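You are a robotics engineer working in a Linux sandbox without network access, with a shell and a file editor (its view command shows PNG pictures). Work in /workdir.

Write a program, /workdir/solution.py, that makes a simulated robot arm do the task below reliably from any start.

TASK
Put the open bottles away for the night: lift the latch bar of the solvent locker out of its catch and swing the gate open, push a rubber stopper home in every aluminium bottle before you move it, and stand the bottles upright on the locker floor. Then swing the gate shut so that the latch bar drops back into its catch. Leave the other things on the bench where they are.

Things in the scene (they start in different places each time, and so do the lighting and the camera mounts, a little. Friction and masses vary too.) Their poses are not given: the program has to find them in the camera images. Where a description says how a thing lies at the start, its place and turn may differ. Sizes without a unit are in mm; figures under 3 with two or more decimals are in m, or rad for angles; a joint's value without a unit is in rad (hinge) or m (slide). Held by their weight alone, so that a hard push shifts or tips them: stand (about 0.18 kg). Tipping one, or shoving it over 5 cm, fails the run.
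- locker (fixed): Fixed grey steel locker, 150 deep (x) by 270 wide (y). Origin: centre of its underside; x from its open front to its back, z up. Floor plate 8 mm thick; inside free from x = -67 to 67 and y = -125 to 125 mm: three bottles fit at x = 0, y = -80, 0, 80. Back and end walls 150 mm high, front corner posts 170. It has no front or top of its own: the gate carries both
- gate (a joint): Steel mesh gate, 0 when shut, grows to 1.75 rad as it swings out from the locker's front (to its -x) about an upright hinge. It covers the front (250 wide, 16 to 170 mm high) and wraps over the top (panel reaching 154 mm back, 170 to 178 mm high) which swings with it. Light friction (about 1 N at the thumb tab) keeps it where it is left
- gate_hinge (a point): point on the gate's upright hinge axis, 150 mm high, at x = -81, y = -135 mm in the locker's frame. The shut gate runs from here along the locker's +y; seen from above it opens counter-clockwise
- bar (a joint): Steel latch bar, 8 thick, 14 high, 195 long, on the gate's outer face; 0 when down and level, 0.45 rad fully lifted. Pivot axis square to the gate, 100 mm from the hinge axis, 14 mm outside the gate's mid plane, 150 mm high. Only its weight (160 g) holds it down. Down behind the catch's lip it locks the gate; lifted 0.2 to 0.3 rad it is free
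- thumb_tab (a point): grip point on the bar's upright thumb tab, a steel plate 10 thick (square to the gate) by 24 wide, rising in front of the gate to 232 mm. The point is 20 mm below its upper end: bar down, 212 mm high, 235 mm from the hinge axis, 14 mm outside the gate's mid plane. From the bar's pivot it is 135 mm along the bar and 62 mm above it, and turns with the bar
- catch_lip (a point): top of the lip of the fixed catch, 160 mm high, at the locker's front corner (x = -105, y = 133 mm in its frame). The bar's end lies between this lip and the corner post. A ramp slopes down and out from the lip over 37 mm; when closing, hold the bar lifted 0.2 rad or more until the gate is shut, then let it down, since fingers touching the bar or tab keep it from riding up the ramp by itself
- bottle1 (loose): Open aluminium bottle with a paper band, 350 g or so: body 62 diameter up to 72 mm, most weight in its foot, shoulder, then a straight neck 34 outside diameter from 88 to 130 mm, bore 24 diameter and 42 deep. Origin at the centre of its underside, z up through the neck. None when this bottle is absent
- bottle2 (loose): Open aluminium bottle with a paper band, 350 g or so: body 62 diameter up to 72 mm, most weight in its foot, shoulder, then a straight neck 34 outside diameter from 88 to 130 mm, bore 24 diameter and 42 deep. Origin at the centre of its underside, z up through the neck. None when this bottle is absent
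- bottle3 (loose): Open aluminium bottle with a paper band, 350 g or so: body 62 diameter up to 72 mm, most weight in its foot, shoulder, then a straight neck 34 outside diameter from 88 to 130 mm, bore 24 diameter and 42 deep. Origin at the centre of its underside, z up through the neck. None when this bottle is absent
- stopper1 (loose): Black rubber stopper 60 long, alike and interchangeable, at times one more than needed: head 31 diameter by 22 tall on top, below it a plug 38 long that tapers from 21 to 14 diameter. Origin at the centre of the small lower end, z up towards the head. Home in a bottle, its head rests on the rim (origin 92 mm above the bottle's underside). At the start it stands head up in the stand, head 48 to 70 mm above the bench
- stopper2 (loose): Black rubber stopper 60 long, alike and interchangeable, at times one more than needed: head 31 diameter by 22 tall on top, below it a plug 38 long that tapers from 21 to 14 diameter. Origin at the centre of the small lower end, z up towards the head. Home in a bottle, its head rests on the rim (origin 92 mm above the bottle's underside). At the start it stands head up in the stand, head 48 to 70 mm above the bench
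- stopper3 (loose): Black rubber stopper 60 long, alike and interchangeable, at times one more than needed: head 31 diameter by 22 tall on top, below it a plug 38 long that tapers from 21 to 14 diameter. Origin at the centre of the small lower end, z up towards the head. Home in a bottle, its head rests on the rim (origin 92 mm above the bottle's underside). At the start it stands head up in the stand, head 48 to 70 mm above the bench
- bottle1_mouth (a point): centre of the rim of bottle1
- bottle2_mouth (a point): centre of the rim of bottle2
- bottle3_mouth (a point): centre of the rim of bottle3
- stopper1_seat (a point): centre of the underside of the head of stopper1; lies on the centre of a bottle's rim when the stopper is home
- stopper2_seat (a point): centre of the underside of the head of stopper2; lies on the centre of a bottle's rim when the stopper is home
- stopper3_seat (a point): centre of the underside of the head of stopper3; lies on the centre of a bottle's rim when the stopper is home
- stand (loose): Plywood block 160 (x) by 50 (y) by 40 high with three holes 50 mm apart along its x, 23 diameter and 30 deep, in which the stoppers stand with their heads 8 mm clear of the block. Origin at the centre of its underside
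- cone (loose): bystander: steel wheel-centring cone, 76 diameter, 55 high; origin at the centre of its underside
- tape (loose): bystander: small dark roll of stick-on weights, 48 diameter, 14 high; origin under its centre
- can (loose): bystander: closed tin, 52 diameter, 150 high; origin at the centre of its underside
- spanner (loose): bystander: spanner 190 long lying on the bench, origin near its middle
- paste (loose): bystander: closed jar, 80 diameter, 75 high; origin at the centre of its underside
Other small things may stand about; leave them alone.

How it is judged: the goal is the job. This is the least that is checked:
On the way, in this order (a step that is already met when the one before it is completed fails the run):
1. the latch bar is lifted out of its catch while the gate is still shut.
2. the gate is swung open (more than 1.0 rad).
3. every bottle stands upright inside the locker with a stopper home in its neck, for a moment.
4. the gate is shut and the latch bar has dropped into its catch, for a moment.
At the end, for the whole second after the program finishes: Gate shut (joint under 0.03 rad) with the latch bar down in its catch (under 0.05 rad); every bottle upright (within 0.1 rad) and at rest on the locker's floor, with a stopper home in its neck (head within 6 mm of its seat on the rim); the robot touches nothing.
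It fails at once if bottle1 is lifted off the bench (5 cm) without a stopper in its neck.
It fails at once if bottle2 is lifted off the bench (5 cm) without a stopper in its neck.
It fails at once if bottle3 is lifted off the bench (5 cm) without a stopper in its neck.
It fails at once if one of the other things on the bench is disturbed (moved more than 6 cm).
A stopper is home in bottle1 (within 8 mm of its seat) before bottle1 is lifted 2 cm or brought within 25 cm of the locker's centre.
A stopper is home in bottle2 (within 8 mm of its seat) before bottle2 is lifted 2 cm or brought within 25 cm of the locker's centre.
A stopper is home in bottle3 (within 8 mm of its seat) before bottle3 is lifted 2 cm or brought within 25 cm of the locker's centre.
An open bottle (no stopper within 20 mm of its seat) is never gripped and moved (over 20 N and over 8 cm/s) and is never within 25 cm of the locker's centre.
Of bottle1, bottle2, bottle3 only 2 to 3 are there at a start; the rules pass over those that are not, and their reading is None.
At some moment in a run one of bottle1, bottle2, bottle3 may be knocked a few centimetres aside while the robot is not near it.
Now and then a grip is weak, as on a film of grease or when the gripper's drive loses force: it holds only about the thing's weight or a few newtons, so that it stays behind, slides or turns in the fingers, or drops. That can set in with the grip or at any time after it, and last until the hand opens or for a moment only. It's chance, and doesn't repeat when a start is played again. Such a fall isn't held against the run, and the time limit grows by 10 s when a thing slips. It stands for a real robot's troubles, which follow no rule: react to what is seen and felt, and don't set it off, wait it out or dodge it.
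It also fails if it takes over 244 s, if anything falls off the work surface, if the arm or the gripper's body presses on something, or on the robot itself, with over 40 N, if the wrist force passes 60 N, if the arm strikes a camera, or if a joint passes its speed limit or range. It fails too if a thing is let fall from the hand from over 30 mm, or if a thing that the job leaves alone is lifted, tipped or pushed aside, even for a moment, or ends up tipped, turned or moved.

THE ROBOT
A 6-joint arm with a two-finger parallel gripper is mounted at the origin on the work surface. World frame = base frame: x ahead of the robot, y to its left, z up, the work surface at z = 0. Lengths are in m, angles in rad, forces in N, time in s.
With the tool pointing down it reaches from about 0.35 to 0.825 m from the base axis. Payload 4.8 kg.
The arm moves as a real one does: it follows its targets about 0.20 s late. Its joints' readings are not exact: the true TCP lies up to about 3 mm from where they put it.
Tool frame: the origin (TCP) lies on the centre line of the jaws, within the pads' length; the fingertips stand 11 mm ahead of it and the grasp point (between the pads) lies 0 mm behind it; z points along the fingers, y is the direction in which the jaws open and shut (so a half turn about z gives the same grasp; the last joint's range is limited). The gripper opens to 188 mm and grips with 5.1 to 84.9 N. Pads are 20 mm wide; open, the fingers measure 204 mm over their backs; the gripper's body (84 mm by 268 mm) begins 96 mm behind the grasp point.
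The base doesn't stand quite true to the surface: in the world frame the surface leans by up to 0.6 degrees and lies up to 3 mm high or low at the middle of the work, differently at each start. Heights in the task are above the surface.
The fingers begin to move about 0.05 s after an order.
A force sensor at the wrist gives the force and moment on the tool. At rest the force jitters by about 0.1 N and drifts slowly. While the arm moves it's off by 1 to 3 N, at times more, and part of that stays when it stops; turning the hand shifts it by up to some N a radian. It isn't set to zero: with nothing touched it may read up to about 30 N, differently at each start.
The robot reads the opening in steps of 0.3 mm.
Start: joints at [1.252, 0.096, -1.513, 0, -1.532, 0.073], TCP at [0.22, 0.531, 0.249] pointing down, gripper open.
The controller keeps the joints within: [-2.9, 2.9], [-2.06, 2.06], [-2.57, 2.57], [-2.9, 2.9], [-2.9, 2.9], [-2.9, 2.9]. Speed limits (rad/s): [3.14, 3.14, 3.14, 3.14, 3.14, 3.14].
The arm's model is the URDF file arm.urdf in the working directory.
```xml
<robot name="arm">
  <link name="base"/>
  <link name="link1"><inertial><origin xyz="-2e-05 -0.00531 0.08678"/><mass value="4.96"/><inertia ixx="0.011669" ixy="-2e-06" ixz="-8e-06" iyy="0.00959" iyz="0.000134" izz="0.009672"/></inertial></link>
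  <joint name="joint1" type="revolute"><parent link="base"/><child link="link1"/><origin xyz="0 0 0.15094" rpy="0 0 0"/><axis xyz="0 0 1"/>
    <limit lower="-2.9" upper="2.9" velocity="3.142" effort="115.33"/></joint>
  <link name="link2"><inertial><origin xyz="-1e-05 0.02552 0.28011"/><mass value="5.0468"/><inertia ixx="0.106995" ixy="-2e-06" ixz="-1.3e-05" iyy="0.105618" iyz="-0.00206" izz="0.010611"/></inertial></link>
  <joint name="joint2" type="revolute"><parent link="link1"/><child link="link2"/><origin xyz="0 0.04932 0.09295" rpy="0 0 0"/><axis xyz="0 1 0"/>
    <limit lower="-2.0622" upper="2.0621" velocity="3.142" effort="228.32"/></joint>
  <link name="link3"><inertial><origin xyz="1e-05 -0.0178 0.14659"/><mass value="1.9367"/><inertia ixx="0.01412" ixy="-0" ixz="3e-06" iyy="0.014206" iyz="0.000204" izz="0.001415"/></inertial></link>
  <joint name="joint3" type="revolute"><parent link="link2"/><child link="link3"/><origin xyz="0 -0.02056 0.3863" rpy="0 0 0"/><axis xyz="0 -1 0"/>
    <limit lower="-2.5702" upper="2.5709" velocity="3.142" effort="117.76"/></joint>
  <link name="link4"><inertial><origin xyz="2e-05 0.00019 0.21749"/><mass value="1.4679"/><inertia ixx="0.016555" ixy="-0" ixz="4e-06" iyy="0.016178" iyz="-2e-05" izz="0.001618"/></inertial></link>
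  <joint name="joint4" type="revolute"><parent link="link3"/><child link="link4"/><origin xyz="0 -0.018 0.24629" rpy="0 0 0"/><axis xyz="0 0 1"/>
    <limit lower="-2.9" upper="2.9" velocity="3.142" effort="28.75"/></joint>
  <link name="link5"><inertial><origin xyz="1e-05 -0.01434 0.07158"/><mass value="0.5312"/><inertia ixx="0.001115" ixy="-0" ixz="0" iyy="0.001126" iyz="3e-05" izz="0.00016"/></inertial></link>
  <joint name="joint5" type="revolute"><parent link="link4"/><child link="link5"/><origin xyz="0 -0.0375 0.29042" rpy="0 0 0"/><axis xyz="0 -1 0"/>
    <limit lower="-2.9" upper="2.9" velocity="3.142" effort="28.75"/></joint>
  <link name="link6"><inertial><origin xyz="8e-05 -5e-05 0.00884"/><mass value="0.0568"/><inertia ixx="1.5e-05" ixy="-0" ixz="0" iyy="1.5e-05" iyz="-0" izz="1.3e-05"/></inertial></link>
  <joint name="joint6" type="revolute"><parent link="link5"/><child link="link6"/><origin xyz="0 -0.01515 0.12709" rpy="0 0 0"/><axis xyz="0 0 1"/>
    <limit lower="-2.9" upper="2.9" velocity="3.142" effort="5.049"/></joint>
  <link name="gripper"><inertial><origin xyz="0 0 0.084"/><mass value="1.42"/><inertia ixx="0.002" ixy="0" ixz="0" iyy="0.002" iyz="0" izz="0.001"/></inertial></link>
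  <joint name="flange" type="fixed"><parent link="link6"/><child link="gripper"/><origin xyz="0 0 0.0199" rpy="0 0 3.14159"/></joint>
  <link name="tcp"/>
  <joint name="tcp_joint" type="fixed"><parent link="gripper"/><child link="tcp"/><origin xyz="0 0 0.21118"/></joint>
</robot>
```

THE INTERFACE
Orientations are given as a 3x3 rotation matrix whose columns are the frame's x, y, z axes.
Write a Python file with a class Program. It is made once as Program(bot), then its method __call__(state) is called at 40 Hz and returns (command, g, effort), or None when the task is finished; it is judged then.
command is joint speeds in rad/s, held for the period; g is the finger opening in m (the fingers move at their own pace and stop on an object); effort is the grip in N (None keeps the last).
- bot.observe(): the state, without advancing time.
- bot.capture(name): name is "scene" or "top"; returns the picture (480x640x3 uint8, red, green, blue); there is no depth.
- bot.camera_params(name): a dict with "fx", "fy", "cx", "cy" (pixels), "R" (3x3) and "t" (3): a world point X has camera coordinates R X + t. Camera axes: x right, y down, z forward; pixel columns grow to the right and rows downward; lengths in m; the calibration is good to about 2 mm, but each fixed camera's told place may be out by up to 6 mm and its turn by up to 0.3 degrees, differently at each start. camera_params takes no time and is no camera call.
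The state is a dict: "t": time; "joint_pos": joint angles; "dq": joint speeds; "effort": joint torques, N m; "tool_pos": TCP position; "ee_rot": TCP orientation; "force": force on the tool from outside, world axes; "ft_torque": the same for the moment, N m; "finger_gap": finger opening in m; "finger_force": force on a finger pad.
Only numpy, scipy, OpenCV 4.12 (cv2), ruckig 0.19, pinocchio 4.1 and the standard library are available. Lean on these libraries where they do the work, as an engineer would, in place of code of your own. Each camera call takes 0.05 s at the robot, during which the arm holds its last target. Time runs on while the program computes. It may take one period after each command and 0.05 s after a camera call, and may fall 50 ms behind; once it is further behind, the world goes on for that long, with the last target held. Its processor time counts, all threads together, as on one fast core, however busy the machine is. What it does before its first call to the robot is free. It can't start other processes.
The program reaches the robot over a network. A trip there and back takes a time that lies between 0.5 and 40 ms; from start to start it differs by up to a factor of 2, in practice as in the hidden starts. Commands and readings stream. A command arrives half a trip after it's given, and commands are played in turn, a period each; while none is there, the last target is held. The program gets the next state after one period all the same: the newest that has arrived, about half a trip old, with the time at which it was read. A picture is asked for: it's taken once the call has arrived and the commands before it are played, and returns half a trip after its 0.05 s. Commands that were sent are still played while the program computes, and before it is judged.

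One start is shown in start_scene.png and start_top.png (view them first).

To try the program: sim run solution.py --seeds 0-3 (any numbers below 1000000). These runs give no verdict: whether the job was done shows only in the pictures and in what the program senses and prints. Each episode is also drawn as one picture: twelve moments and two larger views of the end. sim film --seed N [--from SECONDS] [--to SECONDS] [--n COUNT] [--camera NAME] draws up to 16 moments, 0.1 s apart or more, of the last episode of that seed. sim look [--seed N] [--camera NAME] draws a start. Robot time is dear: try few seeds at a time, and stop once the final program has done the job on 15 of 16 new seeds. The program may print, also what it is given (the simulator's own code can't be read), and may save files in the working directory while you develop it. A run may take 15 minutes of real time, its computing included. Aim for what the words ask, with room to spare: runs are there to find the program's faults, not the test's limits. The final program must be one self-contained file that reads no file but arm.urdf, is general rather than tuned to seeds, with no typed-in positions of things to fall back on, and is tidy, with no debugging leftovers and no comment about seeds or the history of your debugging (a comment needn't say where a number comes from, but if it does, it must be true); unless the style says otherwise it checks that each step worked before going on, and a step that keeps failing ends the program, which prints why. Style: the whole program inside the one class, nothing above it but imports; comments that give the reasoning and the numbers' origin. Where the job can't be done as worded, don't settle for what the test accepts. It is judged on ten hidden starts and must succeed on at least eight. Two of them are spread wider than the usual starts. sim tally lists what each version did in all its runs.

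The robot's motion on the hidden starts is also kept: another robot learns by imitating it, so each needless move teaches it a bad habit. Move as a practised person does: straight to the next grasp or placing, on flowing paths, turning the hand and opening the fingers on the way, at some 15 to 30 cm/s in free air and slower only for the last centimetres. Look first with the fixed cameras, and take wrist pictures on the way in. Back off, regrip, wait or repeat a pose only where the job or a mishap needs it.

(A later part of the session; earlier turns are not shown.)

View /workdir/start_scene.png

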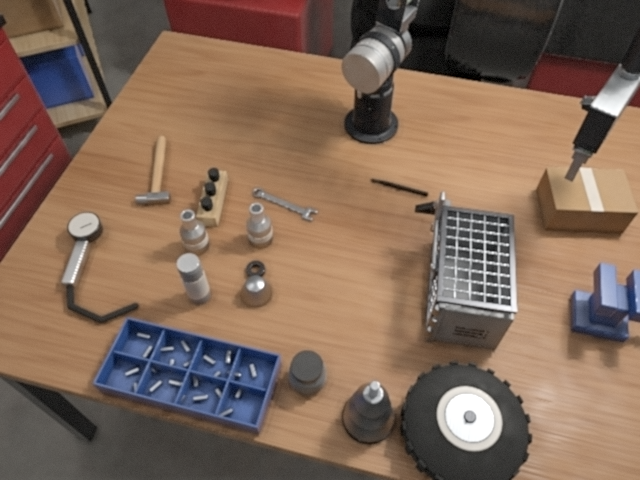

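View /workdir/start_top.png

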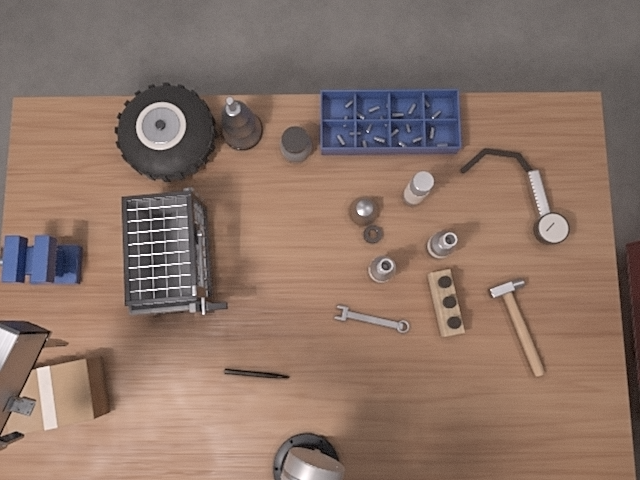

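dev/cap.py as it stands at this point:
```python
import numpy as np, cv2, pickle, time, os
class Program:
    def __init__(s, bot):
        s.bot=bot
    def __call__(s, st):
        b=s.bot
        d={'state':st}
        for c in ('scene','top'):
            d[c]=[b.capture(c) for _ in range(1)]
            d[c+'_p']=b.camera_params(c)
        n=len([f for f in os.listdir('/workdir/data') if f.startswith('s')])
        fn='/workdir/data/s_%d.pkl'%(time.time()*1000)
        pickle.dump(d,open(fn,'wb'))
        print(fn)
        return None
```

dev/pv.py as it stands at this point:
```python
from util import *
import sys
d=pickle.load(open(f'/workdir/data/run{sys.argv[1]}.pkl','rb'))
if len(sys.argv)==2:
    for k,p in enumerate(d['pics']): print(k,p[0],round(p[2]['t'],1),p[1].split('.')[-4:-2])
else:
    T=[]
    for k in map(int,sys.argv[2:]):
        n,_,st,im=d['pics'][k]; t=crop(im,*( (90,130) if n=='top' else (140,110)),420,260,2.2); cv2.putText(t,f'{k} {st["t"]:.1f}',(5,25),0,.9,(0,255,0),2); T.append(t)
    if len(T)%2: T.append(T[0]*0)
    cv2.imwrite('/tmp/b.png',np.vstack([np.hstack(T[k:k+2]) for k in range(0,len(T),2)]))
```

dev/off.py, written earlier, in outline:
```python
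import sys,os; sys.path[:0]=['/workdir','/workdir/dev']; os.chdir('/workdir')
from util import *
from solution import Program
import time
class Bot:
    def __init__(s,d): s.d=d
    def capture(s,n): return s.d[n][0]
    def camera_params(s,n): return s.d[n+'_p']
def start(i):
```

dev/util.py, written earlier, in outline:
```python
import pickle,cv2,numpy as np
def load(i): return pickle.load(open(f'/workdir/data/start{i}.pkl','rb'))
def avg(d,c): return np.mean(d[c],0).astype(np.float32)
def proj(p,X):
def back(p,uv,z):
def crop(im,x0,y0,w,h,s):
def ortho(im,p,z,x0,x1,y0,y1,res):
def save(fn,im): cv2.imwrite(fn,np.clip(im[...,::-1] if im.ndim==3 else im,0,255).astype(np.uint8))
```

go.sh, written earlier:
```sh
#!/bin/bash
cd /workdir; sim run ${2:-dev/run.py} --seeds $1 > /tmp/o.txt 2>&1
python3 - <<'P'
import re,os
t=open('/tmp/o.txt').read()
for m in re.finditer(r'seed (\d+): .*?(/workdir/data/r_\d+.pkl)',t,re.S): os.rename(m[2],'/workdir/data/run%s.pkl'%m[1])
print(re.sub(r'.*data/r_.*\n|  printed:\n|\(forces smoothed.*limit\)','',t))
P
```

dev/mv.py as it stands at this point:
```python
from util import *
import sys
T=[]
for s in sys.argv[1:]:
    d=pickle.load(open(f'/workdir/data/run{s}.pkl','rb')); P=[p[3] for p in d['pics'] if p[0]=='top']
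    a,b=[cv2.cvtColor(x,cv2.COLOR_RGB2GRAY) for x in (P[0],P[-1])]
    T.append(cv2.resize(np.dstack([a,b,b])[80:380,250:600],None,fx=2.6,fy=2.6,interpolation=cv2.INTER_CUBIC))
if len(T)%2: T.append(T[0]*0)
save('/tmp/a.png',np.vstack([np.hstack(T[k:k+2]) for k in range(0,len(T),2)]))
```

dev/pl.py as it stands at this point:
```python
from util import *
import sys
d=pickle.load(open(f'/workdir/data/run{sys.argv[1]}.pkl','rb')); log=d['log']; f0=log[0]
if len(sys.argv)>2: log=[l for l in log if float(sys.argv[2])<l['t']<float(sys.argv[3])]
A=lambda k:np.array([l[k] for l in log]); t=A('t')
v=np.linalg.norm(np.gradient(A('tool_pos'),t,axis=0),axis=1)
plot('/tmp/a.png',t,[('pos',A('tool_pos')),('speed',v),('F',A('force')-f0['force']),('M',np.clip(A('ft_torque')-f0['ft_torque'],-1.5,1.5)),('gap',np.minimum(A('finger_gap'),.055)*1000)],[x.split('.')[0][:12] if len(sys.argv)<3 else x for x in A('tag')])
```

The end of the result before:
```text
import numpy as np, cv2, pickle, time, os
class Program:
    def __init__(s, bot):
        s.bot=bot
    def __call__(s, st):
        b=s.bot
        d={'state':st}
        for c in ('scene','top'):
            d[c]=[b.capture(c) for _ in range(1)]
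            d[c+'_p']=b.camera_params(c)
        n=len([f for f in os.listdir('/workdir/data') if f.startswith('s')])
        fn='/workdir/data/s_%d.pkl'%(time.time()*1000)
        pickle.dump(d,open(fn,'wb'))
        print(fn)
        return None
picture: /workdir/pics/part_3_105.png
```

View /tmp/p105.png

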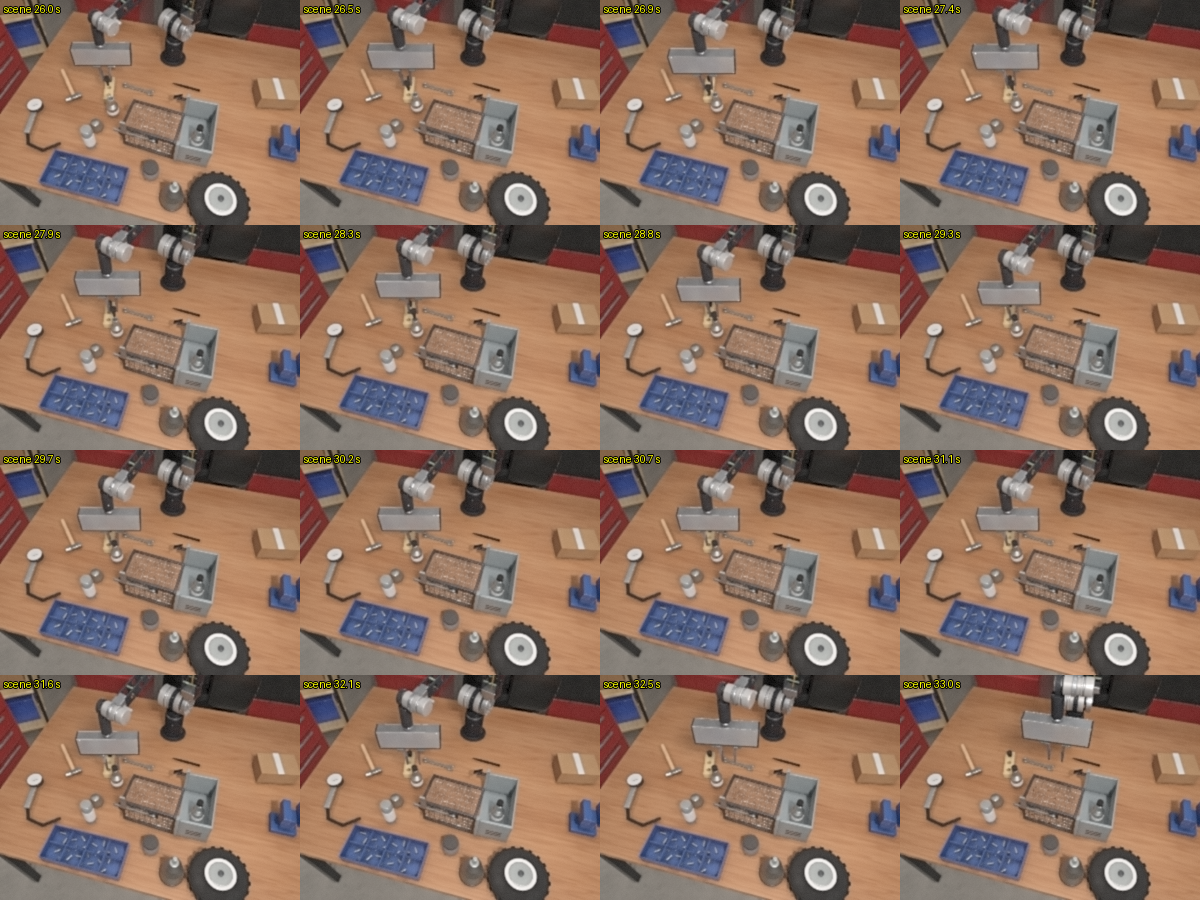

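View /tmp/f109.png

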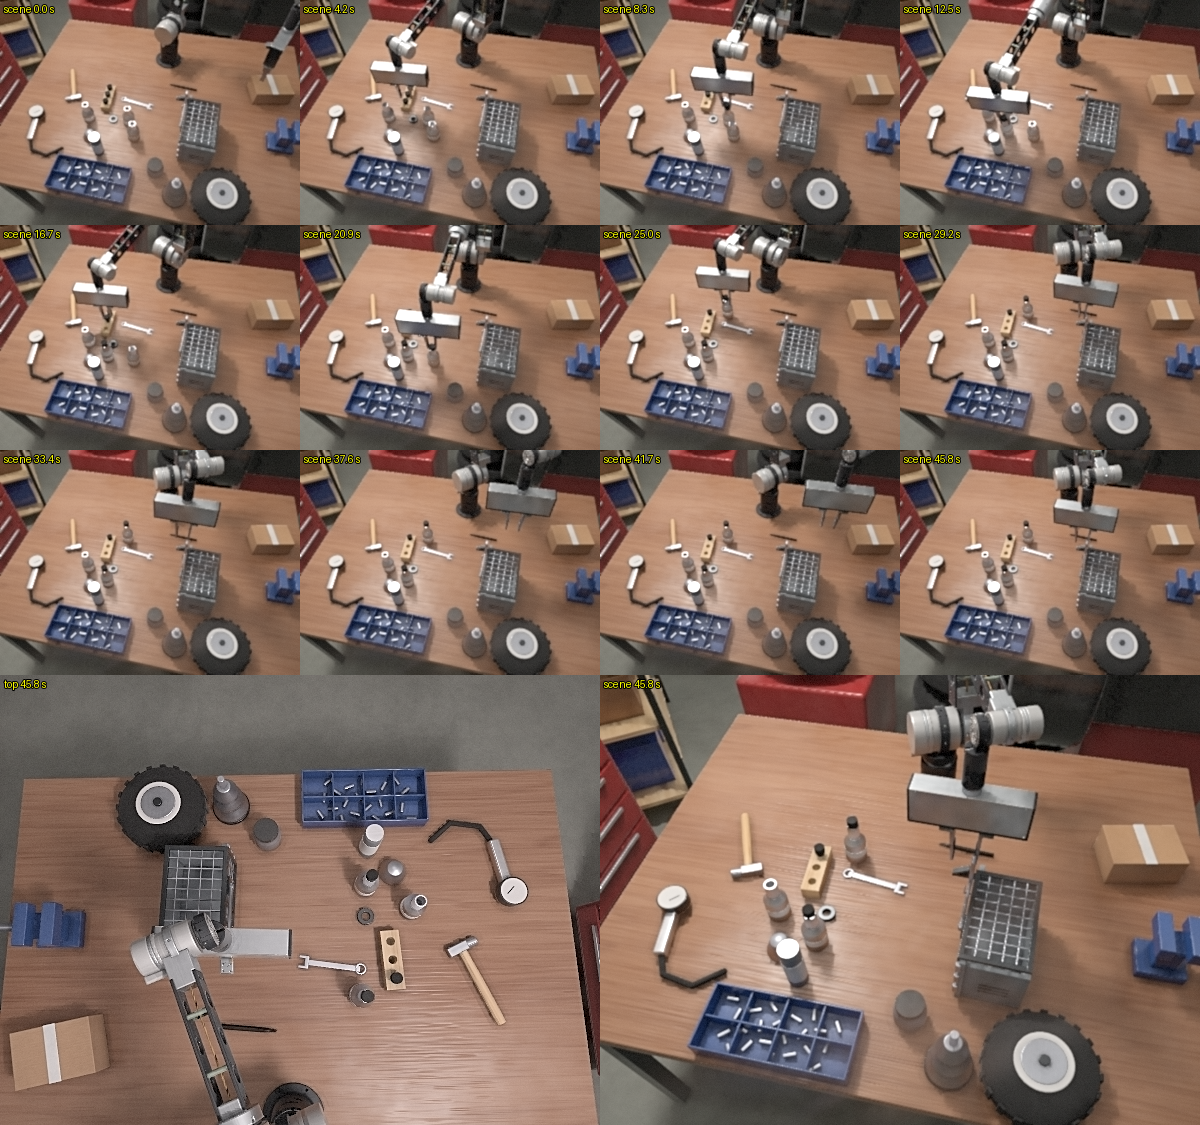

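```bash
cd /workdir && cat > dev/capt.sh <<'E'
cd /workdir; sim run dev/cap.py --seeds $1 > /tmp/c.txt 2>&1
python3 - <<'P'
import re,os
t=open('/tmp/c.txt').read()
for m in re.finditer(r'seed (\d+): (?:(?!\nseed ).)*?(/workdir/data/s_\d+.pkl)',t,re.S): os.rename(m[2],'/workdir/data/start%s.pkl'%m[1])
P
tail -1 /tmp/c.txt
E
cd dev; ./go.sh 105; bash capt.sh 64-111; ls ../data | grep -c start
```

```text
seed 105: ran (51.62 s, 0.71 s of it while the program computed)
  peaks : {'wrist_N': 56.81, 'joint_speed': 0.4}
      12.8 tip err [0. 0.]
      15.2 depth 38.1 
      27.0 moved [31.4  0. ]
      27.8 tip err [0. 0.]
      30.3 depth 38.9 
    31.6 s, filling the locker: the hand ran into something
      gate seen 1.493 reckoned 1.487
      stock [(array([ 0.47  , -0.2093]), True), (array([0.5678, 0.2317]), True)] 1 []
      gate seen 0.000 reckoned 0.000
    Done: 2 bottles are stoppered and locked away.
      locker felt [0. 0. 0.] in [array([ 8., 55.]), array([  8., -20.])]
seed 105 drawn, picture: /workdir/pics/film_99_105.png
1 run

48 run
112
```

```bash
cd /workdir/dev && python3 pl.py 105 29 33; python3 pv.py 105; python3 - <<'E'
from off import *
d=pickle.load(open('/workdir/data/run105.pkl','rb'))
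for l in d['log']:
    if 30.2<l['t']<31.7: print(round(l['t'],2),l['tag'],(l['tool_pos']*1000).round(1),(l['pc']*1000).round(1),round(Program.heading(l['ee_rot']),2),(l['force']-d['log'][1100]['force']).round(),(l['ft_torque']-d['log'][1100]['ft_torque']).round(1),round(l['finger_gap']*1000,1))
for f in d['finds']:
    if f[0]>24 and f[0]<36: print(round(f[0],1),f[1],f[2],f[3].round(4),f[4].round(4),round(f[5],2))
E
```

```text
0 top 0.1 ['job', 'survey']
1 scene 0.1 ['job', 'survey']
2 scene 4.0 ['glance', 'update']
3 scene 10.9 ['glance', 'update']
4 scene 12.8 ['aim_stopper', 'come_over']
5 scene 16.2 ['glance', 'update']
6 scene 21.2 ['glance', 'update']
7 top 21.3 ['glance', 'update']
8 scene 24.9 ['glance', 'update']
9 scene 27.1 ['aim_stopper', 'come_over']
10 scene 27.9 ['aim_stopper', 'come_over']
11 top 34.0 ['take_stock', 'take_stock']
12 scene 34.1 ['take_stock', 'take_stock']
13 scene 35.9 ['grip_bottle', 'come_over']
14 scene 36.9 ['glance', 'update']
15 scene 41.7 ['glance', 'update']
16 top 41.8 ['glance', 'update']
17 scene 45.5 ['glance', 'update']
18 scene 50.2 ['persist', 'shut_gate']
19 top 50.3 ['<module>', 'main']
30.21 press_stopper.ease_off [ 471.3 -208.2  143.6] [ 470.8 -207.6  143.7] 0.26 [-2.  1. 11.] [ 0.2  0.5 -0. ] 30.6
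30.23 press_stopper.ease_off [ 471.3 -208.2  143.6] [ 470.8 -207.6  143.7] 0.26 [-2.  1. 12.] [ 0.2  0.5 -0. ] 30.6
30.26 press_stopper.ease_off [ 471.3 -208.2  143.7] [ 470.8 -207.6  143.7] 0.26 [-2.  1. 11.] [0.2 0.5 0. ] 30.6
30.28 press_stopper.ease_off [ 471.3 -208.2  143.6] [ 470.8 -207.6  143.7] 0.26 [-2.  1. 12.] [ 0.2  0.5 -0. ] 30.6
30.31 push_home.release [ 471.3 -208.2  143.6] [ 470.8 -207.6  143.7] 0.26 [-2.  1. 11.] [0.2 0.5 0. ] 30.6
30.33 push_home.release [ 471.3 -208.2  143.7] [ 470.8 -207.6  143.7] 0.26 [-2.  1. 11.] [0.2 0.5 0. ] 30.6
30.36 push_home.release [ 471.3 -208.2  143.6] [ 470.8 -207.6  143.7] 0.26 [-2.  1. 11.] [0.2 0.5 0. ] 30.6
30.38 push_home.release [ 471.3 -208.2  143.7] [ 470.8 -207.6  143.7] 0.26 [-2.  1. 12.] [0.2 0.5 0. ] 30.6
30.41 push_home.release [ 471.3 -208.1  143.4] [ 470.8 -207.6  143.7] 0.26 [ 1. -0.  6.] [0.2 0.2 0. ] 31.3
30.43 push_home.release [ 471.  -208.2  143.1] [ 470.8 -207.6  143.7] 0.26 [-2. -2.  8.] [-0.2  0.3  0.1] 34.4
30.46 push_home.release [ 471.6 -208.8  143.3] [ 470.8 -207.6  143.7] 0.26 [ 0. -1.  4.] [-0.1  0.   0. ] 38.9
30.48 grip_bottle.travel [ 472.2 -209.6  143.4] [ 470.8 -207.6  143. ] 0.26 [-0. -2.  6.] [-0.2  0.1  0. ] 43.3
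30.51 grip_bottle.travel [ 472.6 -210.4  143.4] [ 470.8 -207.6  142.4] 0.26 [-0. -1.  6.] [-0.2  0.1  0. ] 46.1
30.53 grip_bottle.travel [ 472.8 -211.4  143.4] [ 470.8 -207.6  141.7] 0.26 [ 1. -2.  6.] [-0.2  0.1  0. ] 47.5
30.56 grip_bottle.travel [ 472.7 -212.4  143.4] [ 470.8 -207.6  140.4] 0.25 [ 0. -3.  7.] [-0.2  0.   0. ] 48.5
30.58 grip_bottle.travel [ 472.2 -213.3  143.4] [ 470.8 -207.6  138.7] 0.25 [-1. -4.  5.] [-0.3  0.1 -0. ] 49.2
30.61 grip_bottle.travel [ 472.1 -213.9  143.4] [ 470.8 -207.6  136.5] 0.25 [-0. -4.  5.] [-0.4  0.1  0. ] 49.5
30.63 grip_bottle.travel [ 472.6 -212.8  143.5] [ 470.8 -207.6  133.9] 0.25 [ 1. -2.  7.] [-0.3  0.1 -0. ] 49.5
30.66 grip_bottle.travel [ 472.6 -212.7  143.4] [ 470.8 -207.6  130.9] 0.25 [ 1. -3.  6.] [-0.4  0.1 -0. ] 49.9
30.68 grip_bottle.travel [ 472.7 -212.4  143.4] [ 470.8 -207.6  127.7] 0.25 [ 1. -0.  7.] [-0.1  0.1  0.1] 49.9
30.71 grip_bottle.travel [ 472.7 -212.7  143.4] [ 470.8 -207.6  124.6] 0.25 [ 0. -3.  7.] [-0.3  0.2 -0. ] 49.9
30.73 grip_bottle.travel [ 472.9 -213.   143.2] [ 470.8 -207.6  121.7] 0.25 [ 1. -1.  9.] [0.  0.1 0.1] 49.9
30.76 grip_bottle.travel [ 472.8 -213.6  143.1] [ 470.8 -207.6  119. ] 0.25 [ 0. -3. 14.] [-0.1  0.1  0. ] 49.9
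30.78 grip_bottle.travel [ 472.5 -214.3  142.9] [ 470.8 -207.7  117.2] 0.25 [-0. -1. 19.] [ 0.1  0.1 -0. ] 49.9
30.81 grip_bottle.travel [ 472.4 -215.5  142.7] [ 470.8 -207.9  117.8] 0.25 [-1. -3. 25.] [0.  0.1 0. ] 49.9
30.83 grip_bottle.travel [ 472.9 -216.4  142.5] [ 470.9 -208.   118.5] 0.26 [ 1. -4. 32.] [0.2 0.3 0. ] 49.9
30.86 grip_bottle.travel [ 473.  -216.4  142.3] [ 470.9 -208.2  119.8] 0.26 [-3. -1. 40.] [0.8 1.1 0.1] 49.9
30.88 grip_bottle.travel [ 473.1 -216.5  142.3] [ 471.  -208.6  121.6] 0.26 [-5.  0. 41.] [1.1 1.7 0.2] 49.9
30.91 grip_bottle.travel [ 473.2 -216.6  142.3] [ 471.1 -209.   123.8] 0.26 [-6.  1. 43.] [1.3 1.9 0.1] 49.9
30.93 grip_bottle.travel [ 473.2 -216.5  142.2] [ 471.3 -209.4  126.4] 0.26 [-9.  2. 47.] [1.4 2.2 0.1] 49.9
30.96 grip_bottle.travel [ 473.8 -216.5  142.3] [ 471.4 -210.   129.4] 0.26 [-10.   4.  47.] [2.  2.8 0.2] 49.9
30.98 grip_bottle.travel [ 474.3 -216.7  142.4] [ 471.6 -210.6  132.9] 0.26 [-9.  4. 54.] [2.4 2.8 0.2] 50.2
31.01 grip_bottle.travel [ 474.  -216.6  142.2] [ 471.7 -211.3  136.5] 0.26 [-13.   5.  55.] [2.4 3.2 0.2] 50.2
31.03 grip_bottle.travel [ 474.2 -216.6  142.3] [ 471.9 -212.   140. ] 0.26 [-11.   5.  56.] [2.5 3.1 0.2] 50.2
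31.06 grip_bottle.travel [ 474.2 -216.6  142.2] [ 472.  -212.5  143. ] 0.26 [-11.   5.  56.] [2.4 3.  0.2] 50.2
31.08 grip_bottle.travel [ 474.1 -216.6  142.2] [ 472.2 -213.   145.6] 0.26 [-12.   5.  55.] [2.4 3.2 0.2] 50.2
31.11 grip_bottle.travel [ 474.4 -216.7  142.3] [ 472.3 -213.4  147.8] 0.26 [-12.   5.  51.] [2.3 3.  0.2] 50.2
31.13 grip_bottle.travel [ 474.7 -216.7  142.5] [ 472.4 -213.7  149.6] 0.26 [-8.  4. 44.] [2.  2.5 0.2] 50.2
31.16 grip_bottle.travel [ 474.2 -216.5  142.4] [ 472.4 -214.   150.9] 0.26 [-7.  2. 43.] [1.7 2.2 0.2] 50.2
31.18 grip_bottle.travel [ 473.2 -216.6  142.2] [ 472.5 -214.1  151.6] 0.26 [-8. -0. 40.] [0.9 1.5 0.1] 49.9
31.21 grip_bottle.travel [ 473.1 -216.7  142.4] [ 472.5 -214.2  152.2] 0.26 [-5.  1. 30.] [1.1 1.1 0.1] 49.9
31.23 grip_bottle.travel [ 473.1 -216.7  142.3] [ 472.5 -214.3  152.9] 0.26 [-4.  2. 35.] [1.3 1.2 0.1] 49.9
31.26 travel.arrive [ 473.2 -216.7  142.4] [ 472.5 -214.3  152.9] 0.26 [ 1. -0. 22.] [0.5 0.7 0.1] 49.9
31.28 travel.arrive [ 472.8 -216.3  142.6] [ 472.5 -214.3  152.9] 0.26 [-0. -2. 10.] [-0.2  0.  -0. ] 49.9
31.31 travel.arrive [ 472.7 -215.5  142.8] [ 472.5 -214.3  152.9] 0.26 [ 0. -2.  9.] [-0.1  0.1 -0. ] 49.9
31.33 travel.arrive [ 472.7 -215.4  143.1] [ 472.5 -214.3  152.9] 0.26 [-0. -1.  2.] [-0.2  0.1  0. ] 49.9
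31.36 travel.arrive [ 472.8 -215.4  143.5] [ 472.5 -214.3  152.9] 0.26 [0. 0. 0.] [ 0. -0.  0.] 49.9
31.38 travel.arrive [ 472.9 -215.7  143.8] [ 472.5 -214.3  152.9] 0.26 [ 0. -1. -1.] [-0.  0.  0.] 49.9
31.41 travel.arrive [ 472.8 -215.8  144.4] [ 472.5 -214.3  152.9] 0.26 [ 0. -1. -1.] [-0. -0. -0.] 49.9
31.43 travel.arrive [ 472.5 -215.7  145.2] [ 472.5 -214.3  152.9] 0.26 [-0. -1. -0.] [-0.  0.  0.] 49.9
31.46 travel.arrive [ 472.2 -215.6  146. ] [ 472.5 -214.3  152.9] 0.26 [ 0. -1. -1.] [-0.  0. -0.] 49.9
31.48 travel.arrive [ 472.1 -215.4  146.7] [ 472.5 -214.3  152.9] 0.26 [ 0. -1. -1.] [0. 0. 0.] 49.9
31.51 travel.arrive [ 472.  -215.3  147.2] [ 472.5 -214.3  152.9] 0.26 [ 1. -1. -0.] [-0.  0. -0.] 49.9
31.53 travel.arrive [ 471.9 -215.2  147.8] [ 472.5 -214.3  152.9] 0.26 [ 1. -1. -1.] [0. 0. 0.] 49.9
31.56 travel.arrive [ 471.9 -215.1  148.2] [ 472.5 -214.3  152.9] 0.26 [ 1. -0. -1.] [-0.  0. -0.] 49.9
31.58 travel.arrive [ 471.9 -215.1  148.7] [ 472.5 -214.3  152.9] 0.26 [ 1.  0. -1.] [0. 0. 0.] 49.9
31.61 step_aside.travel [ 472.  -215.   149.1] [ 472.5 -214.3  153.5] 0.26 [ 1. -0. -1.] [-0. -0.  0.] 49.9
24.8 scene 0.13 [ 0.4998 -0.2209] [ 0.4997 -0.2206] 1.9
24.8 scene 0.14900000000000002 [0.5678 0.2317] [0.5693 0.2288] 2.33
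27.0 scene 0.13 [ 0.4997 -0.2206] [ 0.4711 -0.2077] 1.66
27.0 scene 0.14900000000000002 [0.5678 0.2317] [0.5685 0.2291] 2.39
27.8 scene 0.13 [ 0.4711 -0.2077] [ 0.4708 -0.2076] 1.42
27.8 scene 0.14900000000000002 [0.5678 0.2317] [0.5686 0.2289] 2.37
33.9 top 0.13 [ 0.4708 -0.2076] [ 0.4673 -0.207 ] 1.08
33.9 scene 0.13 [ 0.4673 -0.207 ] [ 0.469  -0.2042] 0.18
33.9 scene 0.14100000000000001 [ 0.4708 -0.2076] [ 0.47   -0.2093] 2.12
33.9 top 0.14100000000000001 [ 0.47   -0.2093] [ 0.4712 -0.2099] 1.82
33.9 scene 0.14900000000000002 [0.5678 0.2317] [0.5693 0.2288] 2.32
33.9 top 0.14900000000000002 [0.5693 0.2288] [0.5704 0.2342] 0.18
33.9 top 0.059 [ 0.415  -0.2744] [ 0.4099 -0.2751] 0.47
33.9 scene 0.059 [ 0.4099 -0.2751] [ 0.4169 -0.2752] -0.01
33.9 top 0.059 [ 0.3662 -0.2875] [ 0.3614 -0.288 ] 0.49
33.9 scene 0.059 [ 0.3614 -0.288 ] [ 0.3529 -0.2861] 0.04
33.9 top 0.059 [ 0.3174 -0.3003] [ 0.3177 -0.3003] 2.04
33.9 scene 0.059 [ 0.3177 -0.3003] [ 0.3177 -0.3003] 2.22
35.8 scene 0.14100000000000001 [ 0.47   -0.2093] [ 0.4702 -0.21  ] 2.15
35.8 scene 0.14900000000000002 [0.5678 0.2317] [0.5685 0.2291] 2.37
```

```bash
cd /workdir/dev && cat > eo.py <<'E'
from util import *
import sys
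np.set_printoptions(linewidth=220,suppress=True,precision=1)
for s in sys.argv[1:]:
    L=pickle.load(open(f'/workdir/data/run{s}.pkl','rb'))['log']
    for k in range(1,len(L)):
        if 'ease_off' in L[k]['tag'] and 'ease_off' not in L[k-1]['tag']:
            n=next(j for j in range(k,len(L)) if 'release' in L[j]['tag']); f0=np.median([l['force'][2] for l in L[k-50:k-20]])
            print(s,L[k-1]['tag'][:12],'T %.2f'%(L[n]['t']-L[k]['t']),'F',np.array([l['force'][2]-f0 for l in L[k:n+8:2]]).round().astype(int),'dz',np.array([l['tool_pos'][2]-L[k]['tool_pos'][2] for l in (L[n],L[n+6])])*1000, 'dxy',(L[n+8]['tool_pos']-L[n]['tool_pos'])[:2]*1000)
E
python3 eo.py 105 64 13 36 41 3
cat > lid.py <<'E'
from off import *
T=[]
for i in range(int(sys.argv[1]),int(sys.argv[2])):
    try: p=start(i)
    except Program.GiveUp as e: print(i,e); continue
    P={n:p.look(n) for n in p.CAMERAS}; pose=np.r_[p.on_gate(p.LID_CENTRE-p.HINGE,0),p.locker[2]]
    hops=np.array([(a,b) for a in range(-2,3) for b in range(-2,3)]); poses=pose+np.c_[(hops*p.WIRE_PITCH)@p.turn(pose[2]).T,np.zeros(25)]
    S=[p.lid_scores(P[n],poses) for n in P]; o=[np.delete(s,12).max() for s in S]; m=S[0][12]+S[1][12]-np.delete(S[0]+S[1],12).max()
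    if S[0][12]-o[0]<.1 or m<.15: print(i,len(p.bottles),len(p.stoppers),p.locker.round(3),'top %.2f %.2f scene %.2f %.2f'%(S[0][12],o[0],S[1][12],o[1]),'sum margin %.2f'%m,hops[np.argmax(S[0]+S[1])])
    else: continue
    for n in P:
        im=load(i)[n][0]; c=p.project(p.cameras[n],p.above(pose[:2]+p.box(-.08,.08,-.125,.125)@p.turn(pose[2]).T,p.LID)); u=c.mean(0).astype(int)
        t=cv2.resize(np.pad(im,((80,80),(80,80),(0,0)))[u[1]:u[1]+160,u[0]:u[0]+160],None,fx=2,fy=2,interpolation=cv2.INTER_CUBIC)
        for v in c: cv2.circle(t,tuple(((v-u+80)*2).astype(int)),2,(255,0,0),-1)
        cv2.putText(t,str(i),(3,20),0,.7,(0,255,0),2); T.append(t)
T=T[-24:]
while len(T)%6: T.append(T[0]*0)
save('/tmp/a.png',np.vstack([np.hstack(T[k:k+6]) for k in range(0,len(T),6)]))
E
python3 lid.py 0 112
```

View /tmp/a.png

```text
105 press_stoppe T 0.50 F [ 7 10 11 11 11 11 11 11 11 11 11 11  3  3] dz [-0.1 -0.6] dxy [ 2.2 -1.5]
105 carry.haul T 0.50 F [ 5  8 10 10 10 10 10 10 10 10 10  6  3  5] dz [-0.1 -0.4] dxy [-0.1 -0.9]
105 press_stoppe T 0.50 F [ 8 10 12 12 12 12 12 12 12 12 12 12  7  5] dz [-0.1 -0.4] dxy [ 1.3 -2.3]
105 carry.haul T 0.50 F [ 7 10 12 11 12 12 12 12 12 12 12  6  2  5] dz [-0.2 -0.5] dxy [-0.7 -0.7]
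64 press_stoppe T 0.50 F [ 5  9 11 10 10 10 11 11 10 10 11 11  3 -1] dz [-0.1 -1.3] dxy [ 0.3 -0. ]
64 carry.haul T 0.50 F [ 8 11 13 13 13 13 13 13 13 13 13  7  3  4] dz [-0.1 -1. ] dxy [-1.8 -2.4]
64 press_stoppe T 0.50 F [ 7 10 12 12 12 12 12 12 12 12 12 12  4 -3] dz [-0.  -1.8] dxy [-0.1  0. ]
64 carry.haul T 0.50 F [ 7 11 13 13 13 13 12 12 12 13 12  6  2  4] dz [-0.1 -0.8] dxy [-2.  -2.3]
13 press_stoppe T 0.50 F [ 8 12 14 14 14 14 14 14 14 14 14 14  6 -4] dz [-0.  -1.8] dxy [ 0.5 -0.1]
13 carry.haul T 0.50 F [ 6  9 11 11 11 11 11 11 11 11 11  5  3  4] dz [-0.1 -1. ] dxy [-0.  -0.5]
13 carry.haul T 0.50 F [ 7 10 13 13 12 12 12 13 12 13 12  6  2  4] dz [-0.1 -1. ] dxy [-2.5 -1.4]
13 press_stoppe T 0.50 F [ 7  9 10 11 10 11 11 11 10 10 10 10  5 -2] dz [-0.1 -2.1] dxy [-0.9  0.3]
13 carry.haul T 0.50 F [ 6  9 12 12 12 12 12 12 12 12 12  5  2  4] dz [-0.1 -0.8] dxy [-0.2 -0.2]
13 press_stoppe T 0.50 F [ 7 10 11 11 11 11 11 12 11 11 11 11  5 -2] dz [-0.1 -2.1] dxy [-1.   0.3]
13 carry.haul T 0.50 F [ 7 10 12 12 12 12 13 12 13 13 12  2  6  3] dz [-0.1 -1.1] dxy [-0.1 -0.2]
36 press_stoppe T 0.50 F [ 7 10 12 12 11 12 12 12 11 12 11 11  5 -2] dz [-0.1 -1.8] dxy [-0.2  0. ]
36 carry.haul T 0.50 F [ 5  8 10 10 10 10 10 10 10 10 10  5  2  4] dz [-0.2 -0.7] dxy [-1.5 -1.1]
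36 press_stoppe T 0.50 F [ 8 11 13 13 13 13 13 13 13 13 13 13  5 -3] dz [-0.1 -1.7] dxy [-0.   0.1]
36 carry.haul T 0.50 F [ 7 10 12 12 12 12 12 12 12 12 12  5  1  5] dz [-0.1 -0.5] dxy [-1.6 -1.7]
36 press_stoppe T 0.50 F [ 6  8 10 10  9 10 10 10 10 10  9  9  4 -2] dz [-0.1 -1.9] dxy [-1.   0.2]
36 carry.haul T 0.50 F [ 7 10 12 11 11 11 11 11 11 11 11  1  4  2] dz [-0.2 -1.1] dxy [-1.4 -1. ]
41 press_stoppe T 0.50 F [ 7 11 12 12 12 12 12 12 12 12 12 12  1 -2] dz [-0.1 -1.8] dxy [ 0.9 -0.3]
41 carry.haul T 0.50 F [ 9 13 15 15 15 15 15 14 14 14 14  6  4  6] dz [-0.2 -0.6] dxy [0.4 0.5]
41 carry.haul T 0.50 F [ 6 10 10 10 10 10 10 10 10 10 10  4  4  4] dz [-0.2 -1.7] dxy [ 0.1 -2.6]
41 press_stoppe T 0.50 F [ 6  8 10 10 10 10 10 10 10 10 10 10  2 -2] dz [-0.1 -1.8] dxy [-0.2 -0.4]
41 carry.haul T 0.50 F [ 6  8 10 10  9  9  9  9  9  9  9  4  3  4] dz [-0.2 -1.8] dxy [-2.9  1.2]
41 press_stoppe T 0.50 F [ 5  7  9  8  8  9  9  8  8  9  9  8  1 -2] dz [-0.1 -1.9] dxy [-0.  -0.2]
41 carry.haul T 0.50 F [ 5  8  9 10  9  9 10  9  9  9  9  3  4  3] dz [-0.1 -1.4] dxy [-0.7 -0.3]
3 press_stoppe T 0.50 F [ 7  9 11 10 10 10 10 10 10 10 10 10  3 -2] dz [-0.1 -1.8] dxy [0.2 0. ]
3 carry.haul T 0.50 F [ 8 11 13 13 13 13 12 13 12 12 12  6  3  5] dz [-0.2 -1.1] dxy [-0.9 -0.7]
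3 press_stoppe T 0.50 F [ 7  9 11 11 11 11 11 11 11 11 11 11  4 -2] dz [-0.1 -1.7] dxy [ 0.1 -0.2]
3 carry.lower_ T 0.40 F [ 5  8  8  8  7  7 12 11 -3 -1  0 -3] dz [-0.7 -0.6] dxy [ 1. -1.]
3 carry.haul T 0.50 F [ 8 12 14 14 14 14 14 14 14 14 14  7  1  6] dz [-0.1 -0.6] dxy [-1.1  0.3]
3 press_stoppe T 0.50 F [ 7  9 10 10 10 10 10 10 10 10 10 10  4 -3] dz [-0.1 -2.1] dxy [ 0.1 -0. ]
3 carry.haul T 0.50 F [ 7 10 11 11 11 11 11 11 11 11 11  2  4  4] dz [-0.1 -0.8] dxy [-0.7 -0.7]
2 3 3 [0.547 0.256 1.472] top 1.36 1.27 scene 0.99 0.89 sum margin 0.26 [0 0]
6 3 3 [0.549 0.266 1.545] top 0.99 0.94 scene 1.20 1.09 sum margin 0.19 [0 0]
8 3 3 [0.532 0.266 1.636] top 1.03 0.95 scene 1.09 0.96 sum margin 0.23 [0 0]
10 3 3 [0.551 0.262 1.486] top 1.09 1.03 scene 1.19 1.11 sum margin 0.17 [0 0]
14 3 3 [0.547 0.287 1.664] top 1.01 0.95 scene 0.64 0.51 sum margin 0.19 [0 0]
17 2 3 [0.528 0.305 1.54 ] top 1.09 1.03 scene 1.12 1.00 sum margin 0.18 [0 0]
20 3 3 [0.509 0.388 1.575] top 0.97 0.89 scene 1.12 0.95 sum margin 0.26 [0 0]
26 2 3 [0.559 0.199 1.621] top 1.01 0.93 scene 1.21 1.10 sum margin 0.19 [0 0]
27 3 3 [0.547 0.257 1.531] top 1.22 1.13 scene 0.88 0.79 sum margin 0.19 [0 0]
31 3 3 [0.493 0.36  1.563] top 0.92 0.83 scene 1.08 0.92 sum margin 0.24 [0 0]
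34 2 3 [0.554 0.257 1.606] top 0.97 0.90 scene 0.65 0.54 sum margin 0.18 [0 0]
35 2 3 [0.473 0.392 1.676] top 0.88 0.79 scene 1.11 0.96 sum margin 0.25 [0 0]
36 3 3 [0.547 0.261 1.547] top 1.08 0.99 scene 0.73 0.66 sum margin 0.17 [0 0]
41 3 3 [0.552 0.26  1.65 ] top 1.05 0.99 scene 0.69 0.58 sum margin 0.17 [0 0]
42 3 3 [0.543 0.229 1.616] top 0.94 0.87 scene 0.51 0.43 sum margin 0.18 [0 0]
43 3 3 [0.534 0.309 1.656] top 1.03 0.97 scene 1.09 0.98 sum margin 0.16 [0 0]
46 3 3 [0.537 0.291 1.597] top 0.94 0.87 scene 0.95 0.91 sum margin 0.11 [0 0]
50 2 3 [0.546 0.248 1.685] top 0.68 0.67 scene 0.91 0.77 sum margin 0.15 [0 0]
55 2 3 [0.559 0.214 1.508] top 1.20 1.12 scene 1.19 1.08 sum margin 0.23 [0 0]
59 3 3 [0.536 0.302 1.541] top 1.22 1.15 scene 0.86 0.78 sum margin 0.19 [0 0]
61 3 3 [0.547 0.271 1.617] top 1.30 1.20 scene 0.93 0.81 sum margin 0.21 [0 0]
63 3 3 [0.542 0.266 1.569] top 1.17 1.08 scene 0.74 0.65 sum margin 0.20 [0 0]
65 2 3 [0.554 0.215 1.668] top 0.87 0.79 scene 0.75 0.62 sum margin 0.21 [0 0]
66 3 3 [0.538 0.318 1.602] top 0.92 0.89 scene 1.22 1.10 sum margin 0.15 [0 0]
67 3 3 [0.539 0.279 1.522] top 1.14 1.09 scene 1.18 1.06 sum margin 0.18 [0 0]
68 3 3 [0.55  0.255 1.603] top 0.91 0.85 scene 0.90 0.77 sum margin 0.20 [0 0]
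70 2 3 [0.506 0.316 1.684] top 0.79 0.71 scene 0.91 0.78 sum margin 0.22 [0 0]
74 2 3 [0.51  0.288 1.608] top 1.28 1.19 scene 1.00 0.84 sum margin 0.24 [0 0]
76 3 3 [0.543 0.252 1.625] top 0.86 0.83 scene 1.07 0.92 sum margin 0.18 [0 0]
78 2 3 [0.542 0.274 1.654] top 1.33 1.25 scene 1.10 0.95 sum margin 0.25 [0 0]
81 2 3 [0.522 0.274 1.596] top 0.75 0.73 scene 1.02 1.15 sum margin -0.11 [ 0 -1]
86 2 3 [0.542 0.255 1.541] top 1.13 1.07 scene 1.16 1.03 sum margin 0.20 [0 0]
90 2 3 [0.524 0.313 1.553] top 1.01 0.91 scene 1.16 1.03 sum margin 0.22 [0 0]
95 3 3 [0.527 0.345 1.539] top 0.71 0.64 scene 0.99 0.84 sum margin 0.22 [0 0]
97 3 3 [0.542 0.218 1.685] top 1.22 1.15 scene 1.21 1.06 sum margin 0.23 [0 0]
103 2 3 [0.527 0.273 1.658] top 1.07 0.98 scene 1.02 0.98 sum margin 0.13 [0 0]
106 2 3 [0.553 0.233 1.563] top 1.15 1.08 scene 1.00 0.87 sum margin 0.23 [0 0]
109 3 3 [0.552 0.245 1.531] top 0.84 0.80 scene 1.06 0.95 sum margin 0.20 [0 0]
111 3 3 [0.516 0.296 1.606] top 0.80 0.72 scene 1.03 0.87 sum margin 0.23 [0 0]
```

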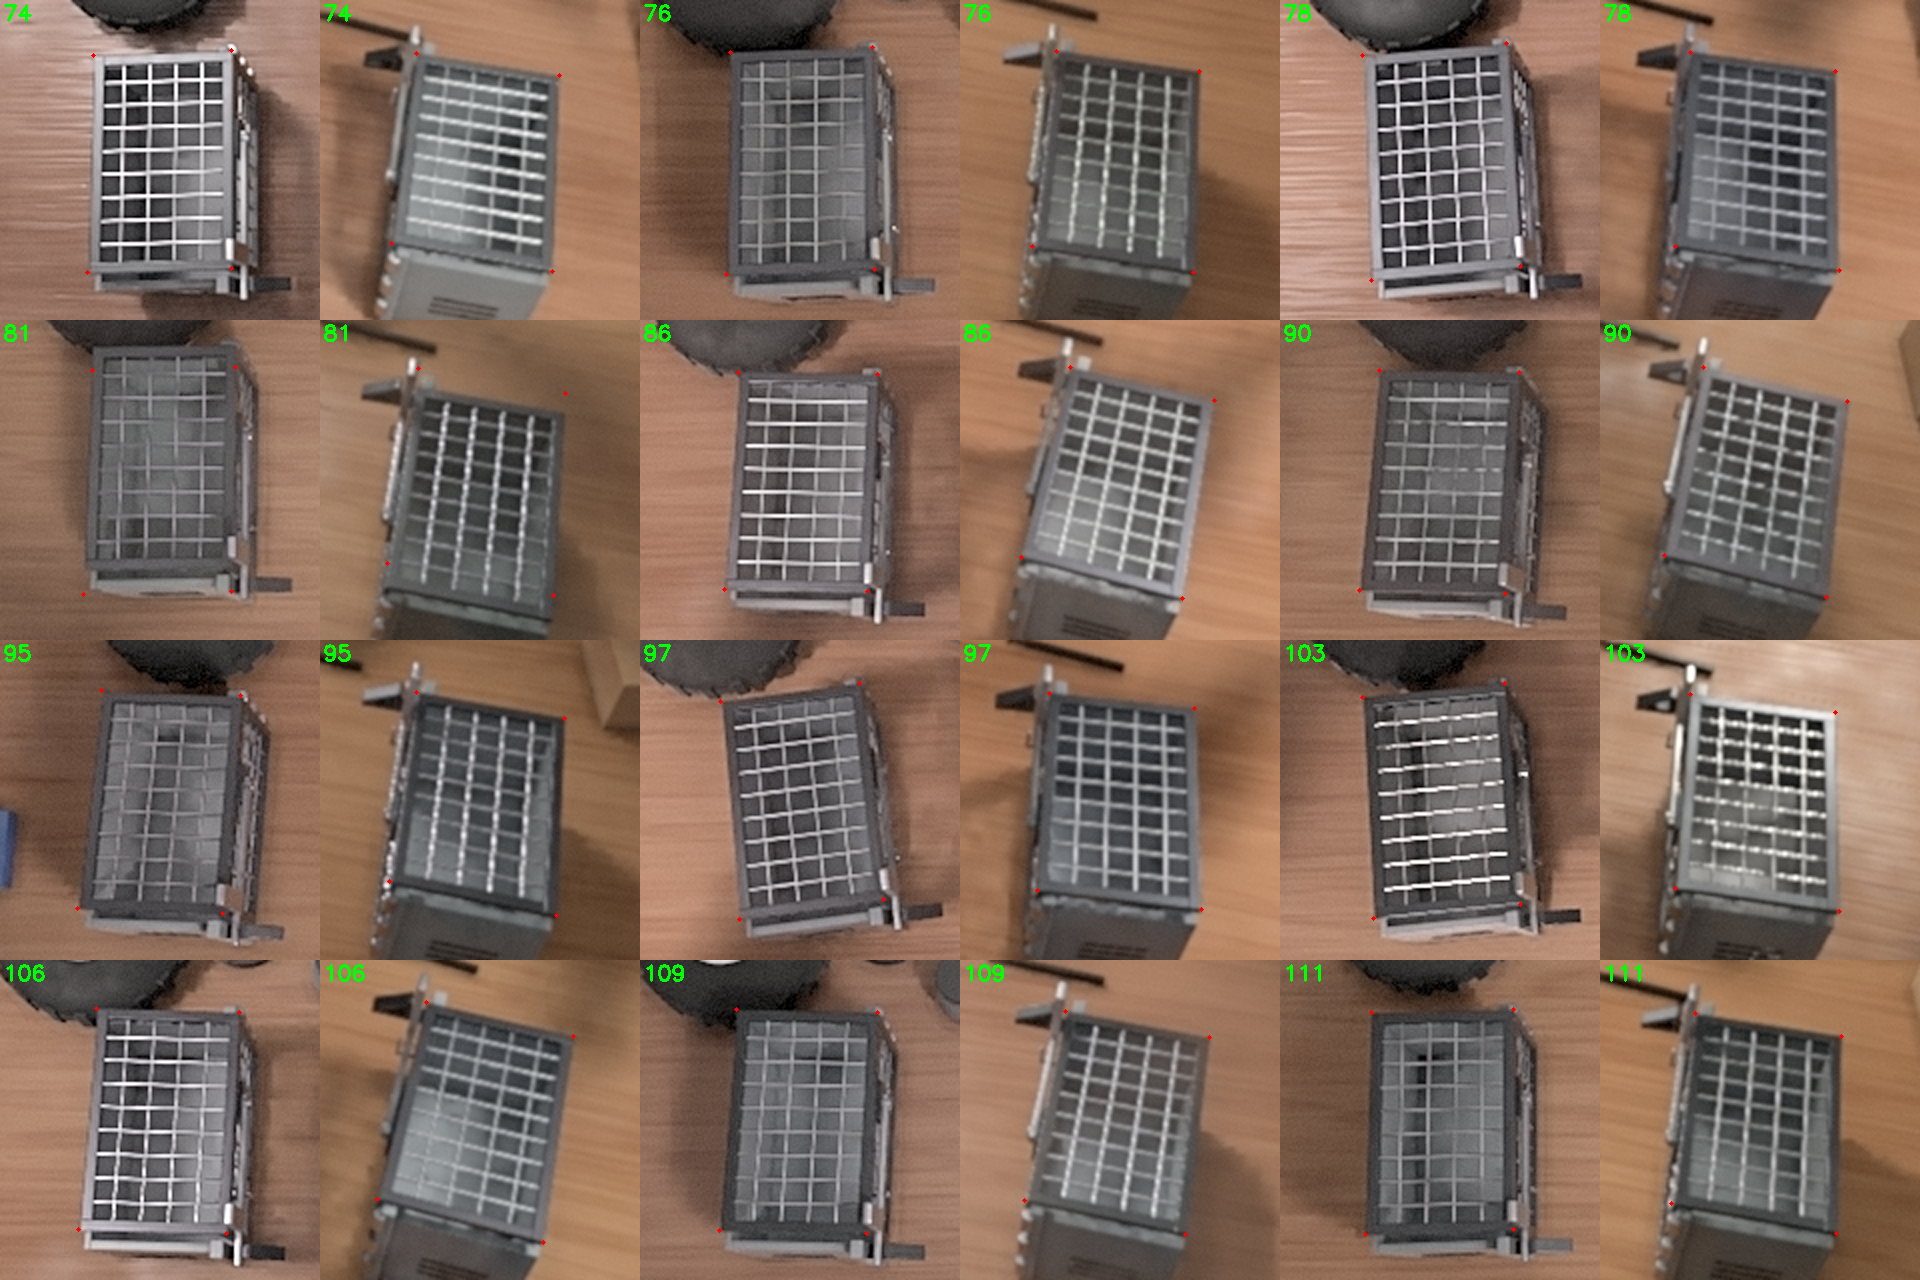

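```bash
cd /workdir/dev && cat > lid2.py <<'E'
from off import *
if not os.path.exists('/tmp/lc.pkl'):
    C=[]
    for i in range(112):
        p=start(i); P={n:p.look(n) for n in p.CAMERAS}; pose=np.r_[p.on_gate(p.LID_CENTRE-p.HINGE,0),p.locker[2]]
        if i==81: pose[:2]+=p.turn(pose[2])@(0,-p.WIRE_PITCH[1])
        hops=np.array([(a,b) for a in range(-2,3) for b in range(-2,3)]); poses=pose+np.c_[(hops*p.WIRE_PITCH)@p.turn(pose[2]).T,np.zeros(25)]
        row=[]
        for n in P:
            pic=P[n]; warp=p.homography(pic,p.LID)
            def at(image,local):
                places=np.complex64(poses[:,:2]@[[1],[1j]]+np.exp(1j*poses[:,2:])*local)
                return p.sample(image,cv2.perspectiveTransform(places.view(np.float32).reshape(25,-1,2),warp))
            def lat(c,r): return np.stack(np.meshgrid(*[np.arange(n)-(n-1)/2 for n in (c,r)]),-1).reshape(-1,2)*p.WIRE_PITCH@(1,1j)
            def con(w,a): return sum(np.arctan((at(pic.blue,w)-at(pic.blue,w+k*a))/.3) for k in(1,-1))/2
            row.append((p.lid_scores(pic,poses),con(lat(4,11),.005).reshape(25,11,4).mean(2),con(lat(7,8),.005j).reshape(25,8,7).mean(1)))
        C.append(row)
    pickle.dump(C,open('/tmp/lc.pkl','wb'))
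C=pickle.load(open('/tmp/lc.pkl','rb'))
for wl,wb in ((0,0),(0,.1),(.1,.1),(0,.2),(.1,.2),(.2,.2),(.3,.3)):
    S=np.array([[b+wl*(L[:,[1,9]].sum(1)+X[:,[1,5]].sum(1))-wb*(L[:,[0,10]].sum(1)+X[:,[0,6]].sum(1)) for b,L,X in row] for row in C])
    m=lambda s:np.sort(s[:,12]-np.delete(s,12,1).max(1))[[0,1,2,56]].round(2)
    print(wl,wb,'top',m(S[:,0]),'scene',m(S[:,1]),'sum',m(S.sum(1)))
E
python3 lid2.py
```

```text
0 0 top [-0.03  0.01  0.02  0.14] scene [0.03 0.04 0.04 0.12] sum [0.11 0.11 0.13 0.26]
0 0.1 top [-0.    0.01  0.06  0.2 ] scene [0.05 0.06 0.07 0.18] sum [0.13 0.15 0.2  0.38]
0.1 0.1 top [0.06 0.09 0.13 0.28] scene [0.11 0.12 0.12 0.27] sum [0.29 0.3  0.34 0.56]
0 0.2 top [-0.03  0.05  0.06  0.25] scene [0.05 0.06 0.08 0.23] sum [0.15 0.18 0.23 0.52]
0.1 0.2 top [0.03 0.13 0.13 0.33] scene [0.11 0.11 0.12 0.33] sum [0.31 0.33 0.37 0.68]
0.2 0.2 top [0.1  0.14 0.17 0.4 ] scene [0.15 0.15 0.16 0.43] sum [0.47 0.48 0.51 0.83]
0.3 0.3 top [0.11 0.14 0.17 0.52] scene [0.19 0.19 0.21 0.56] sum [0.63 0.64 0.66 1.07]
```

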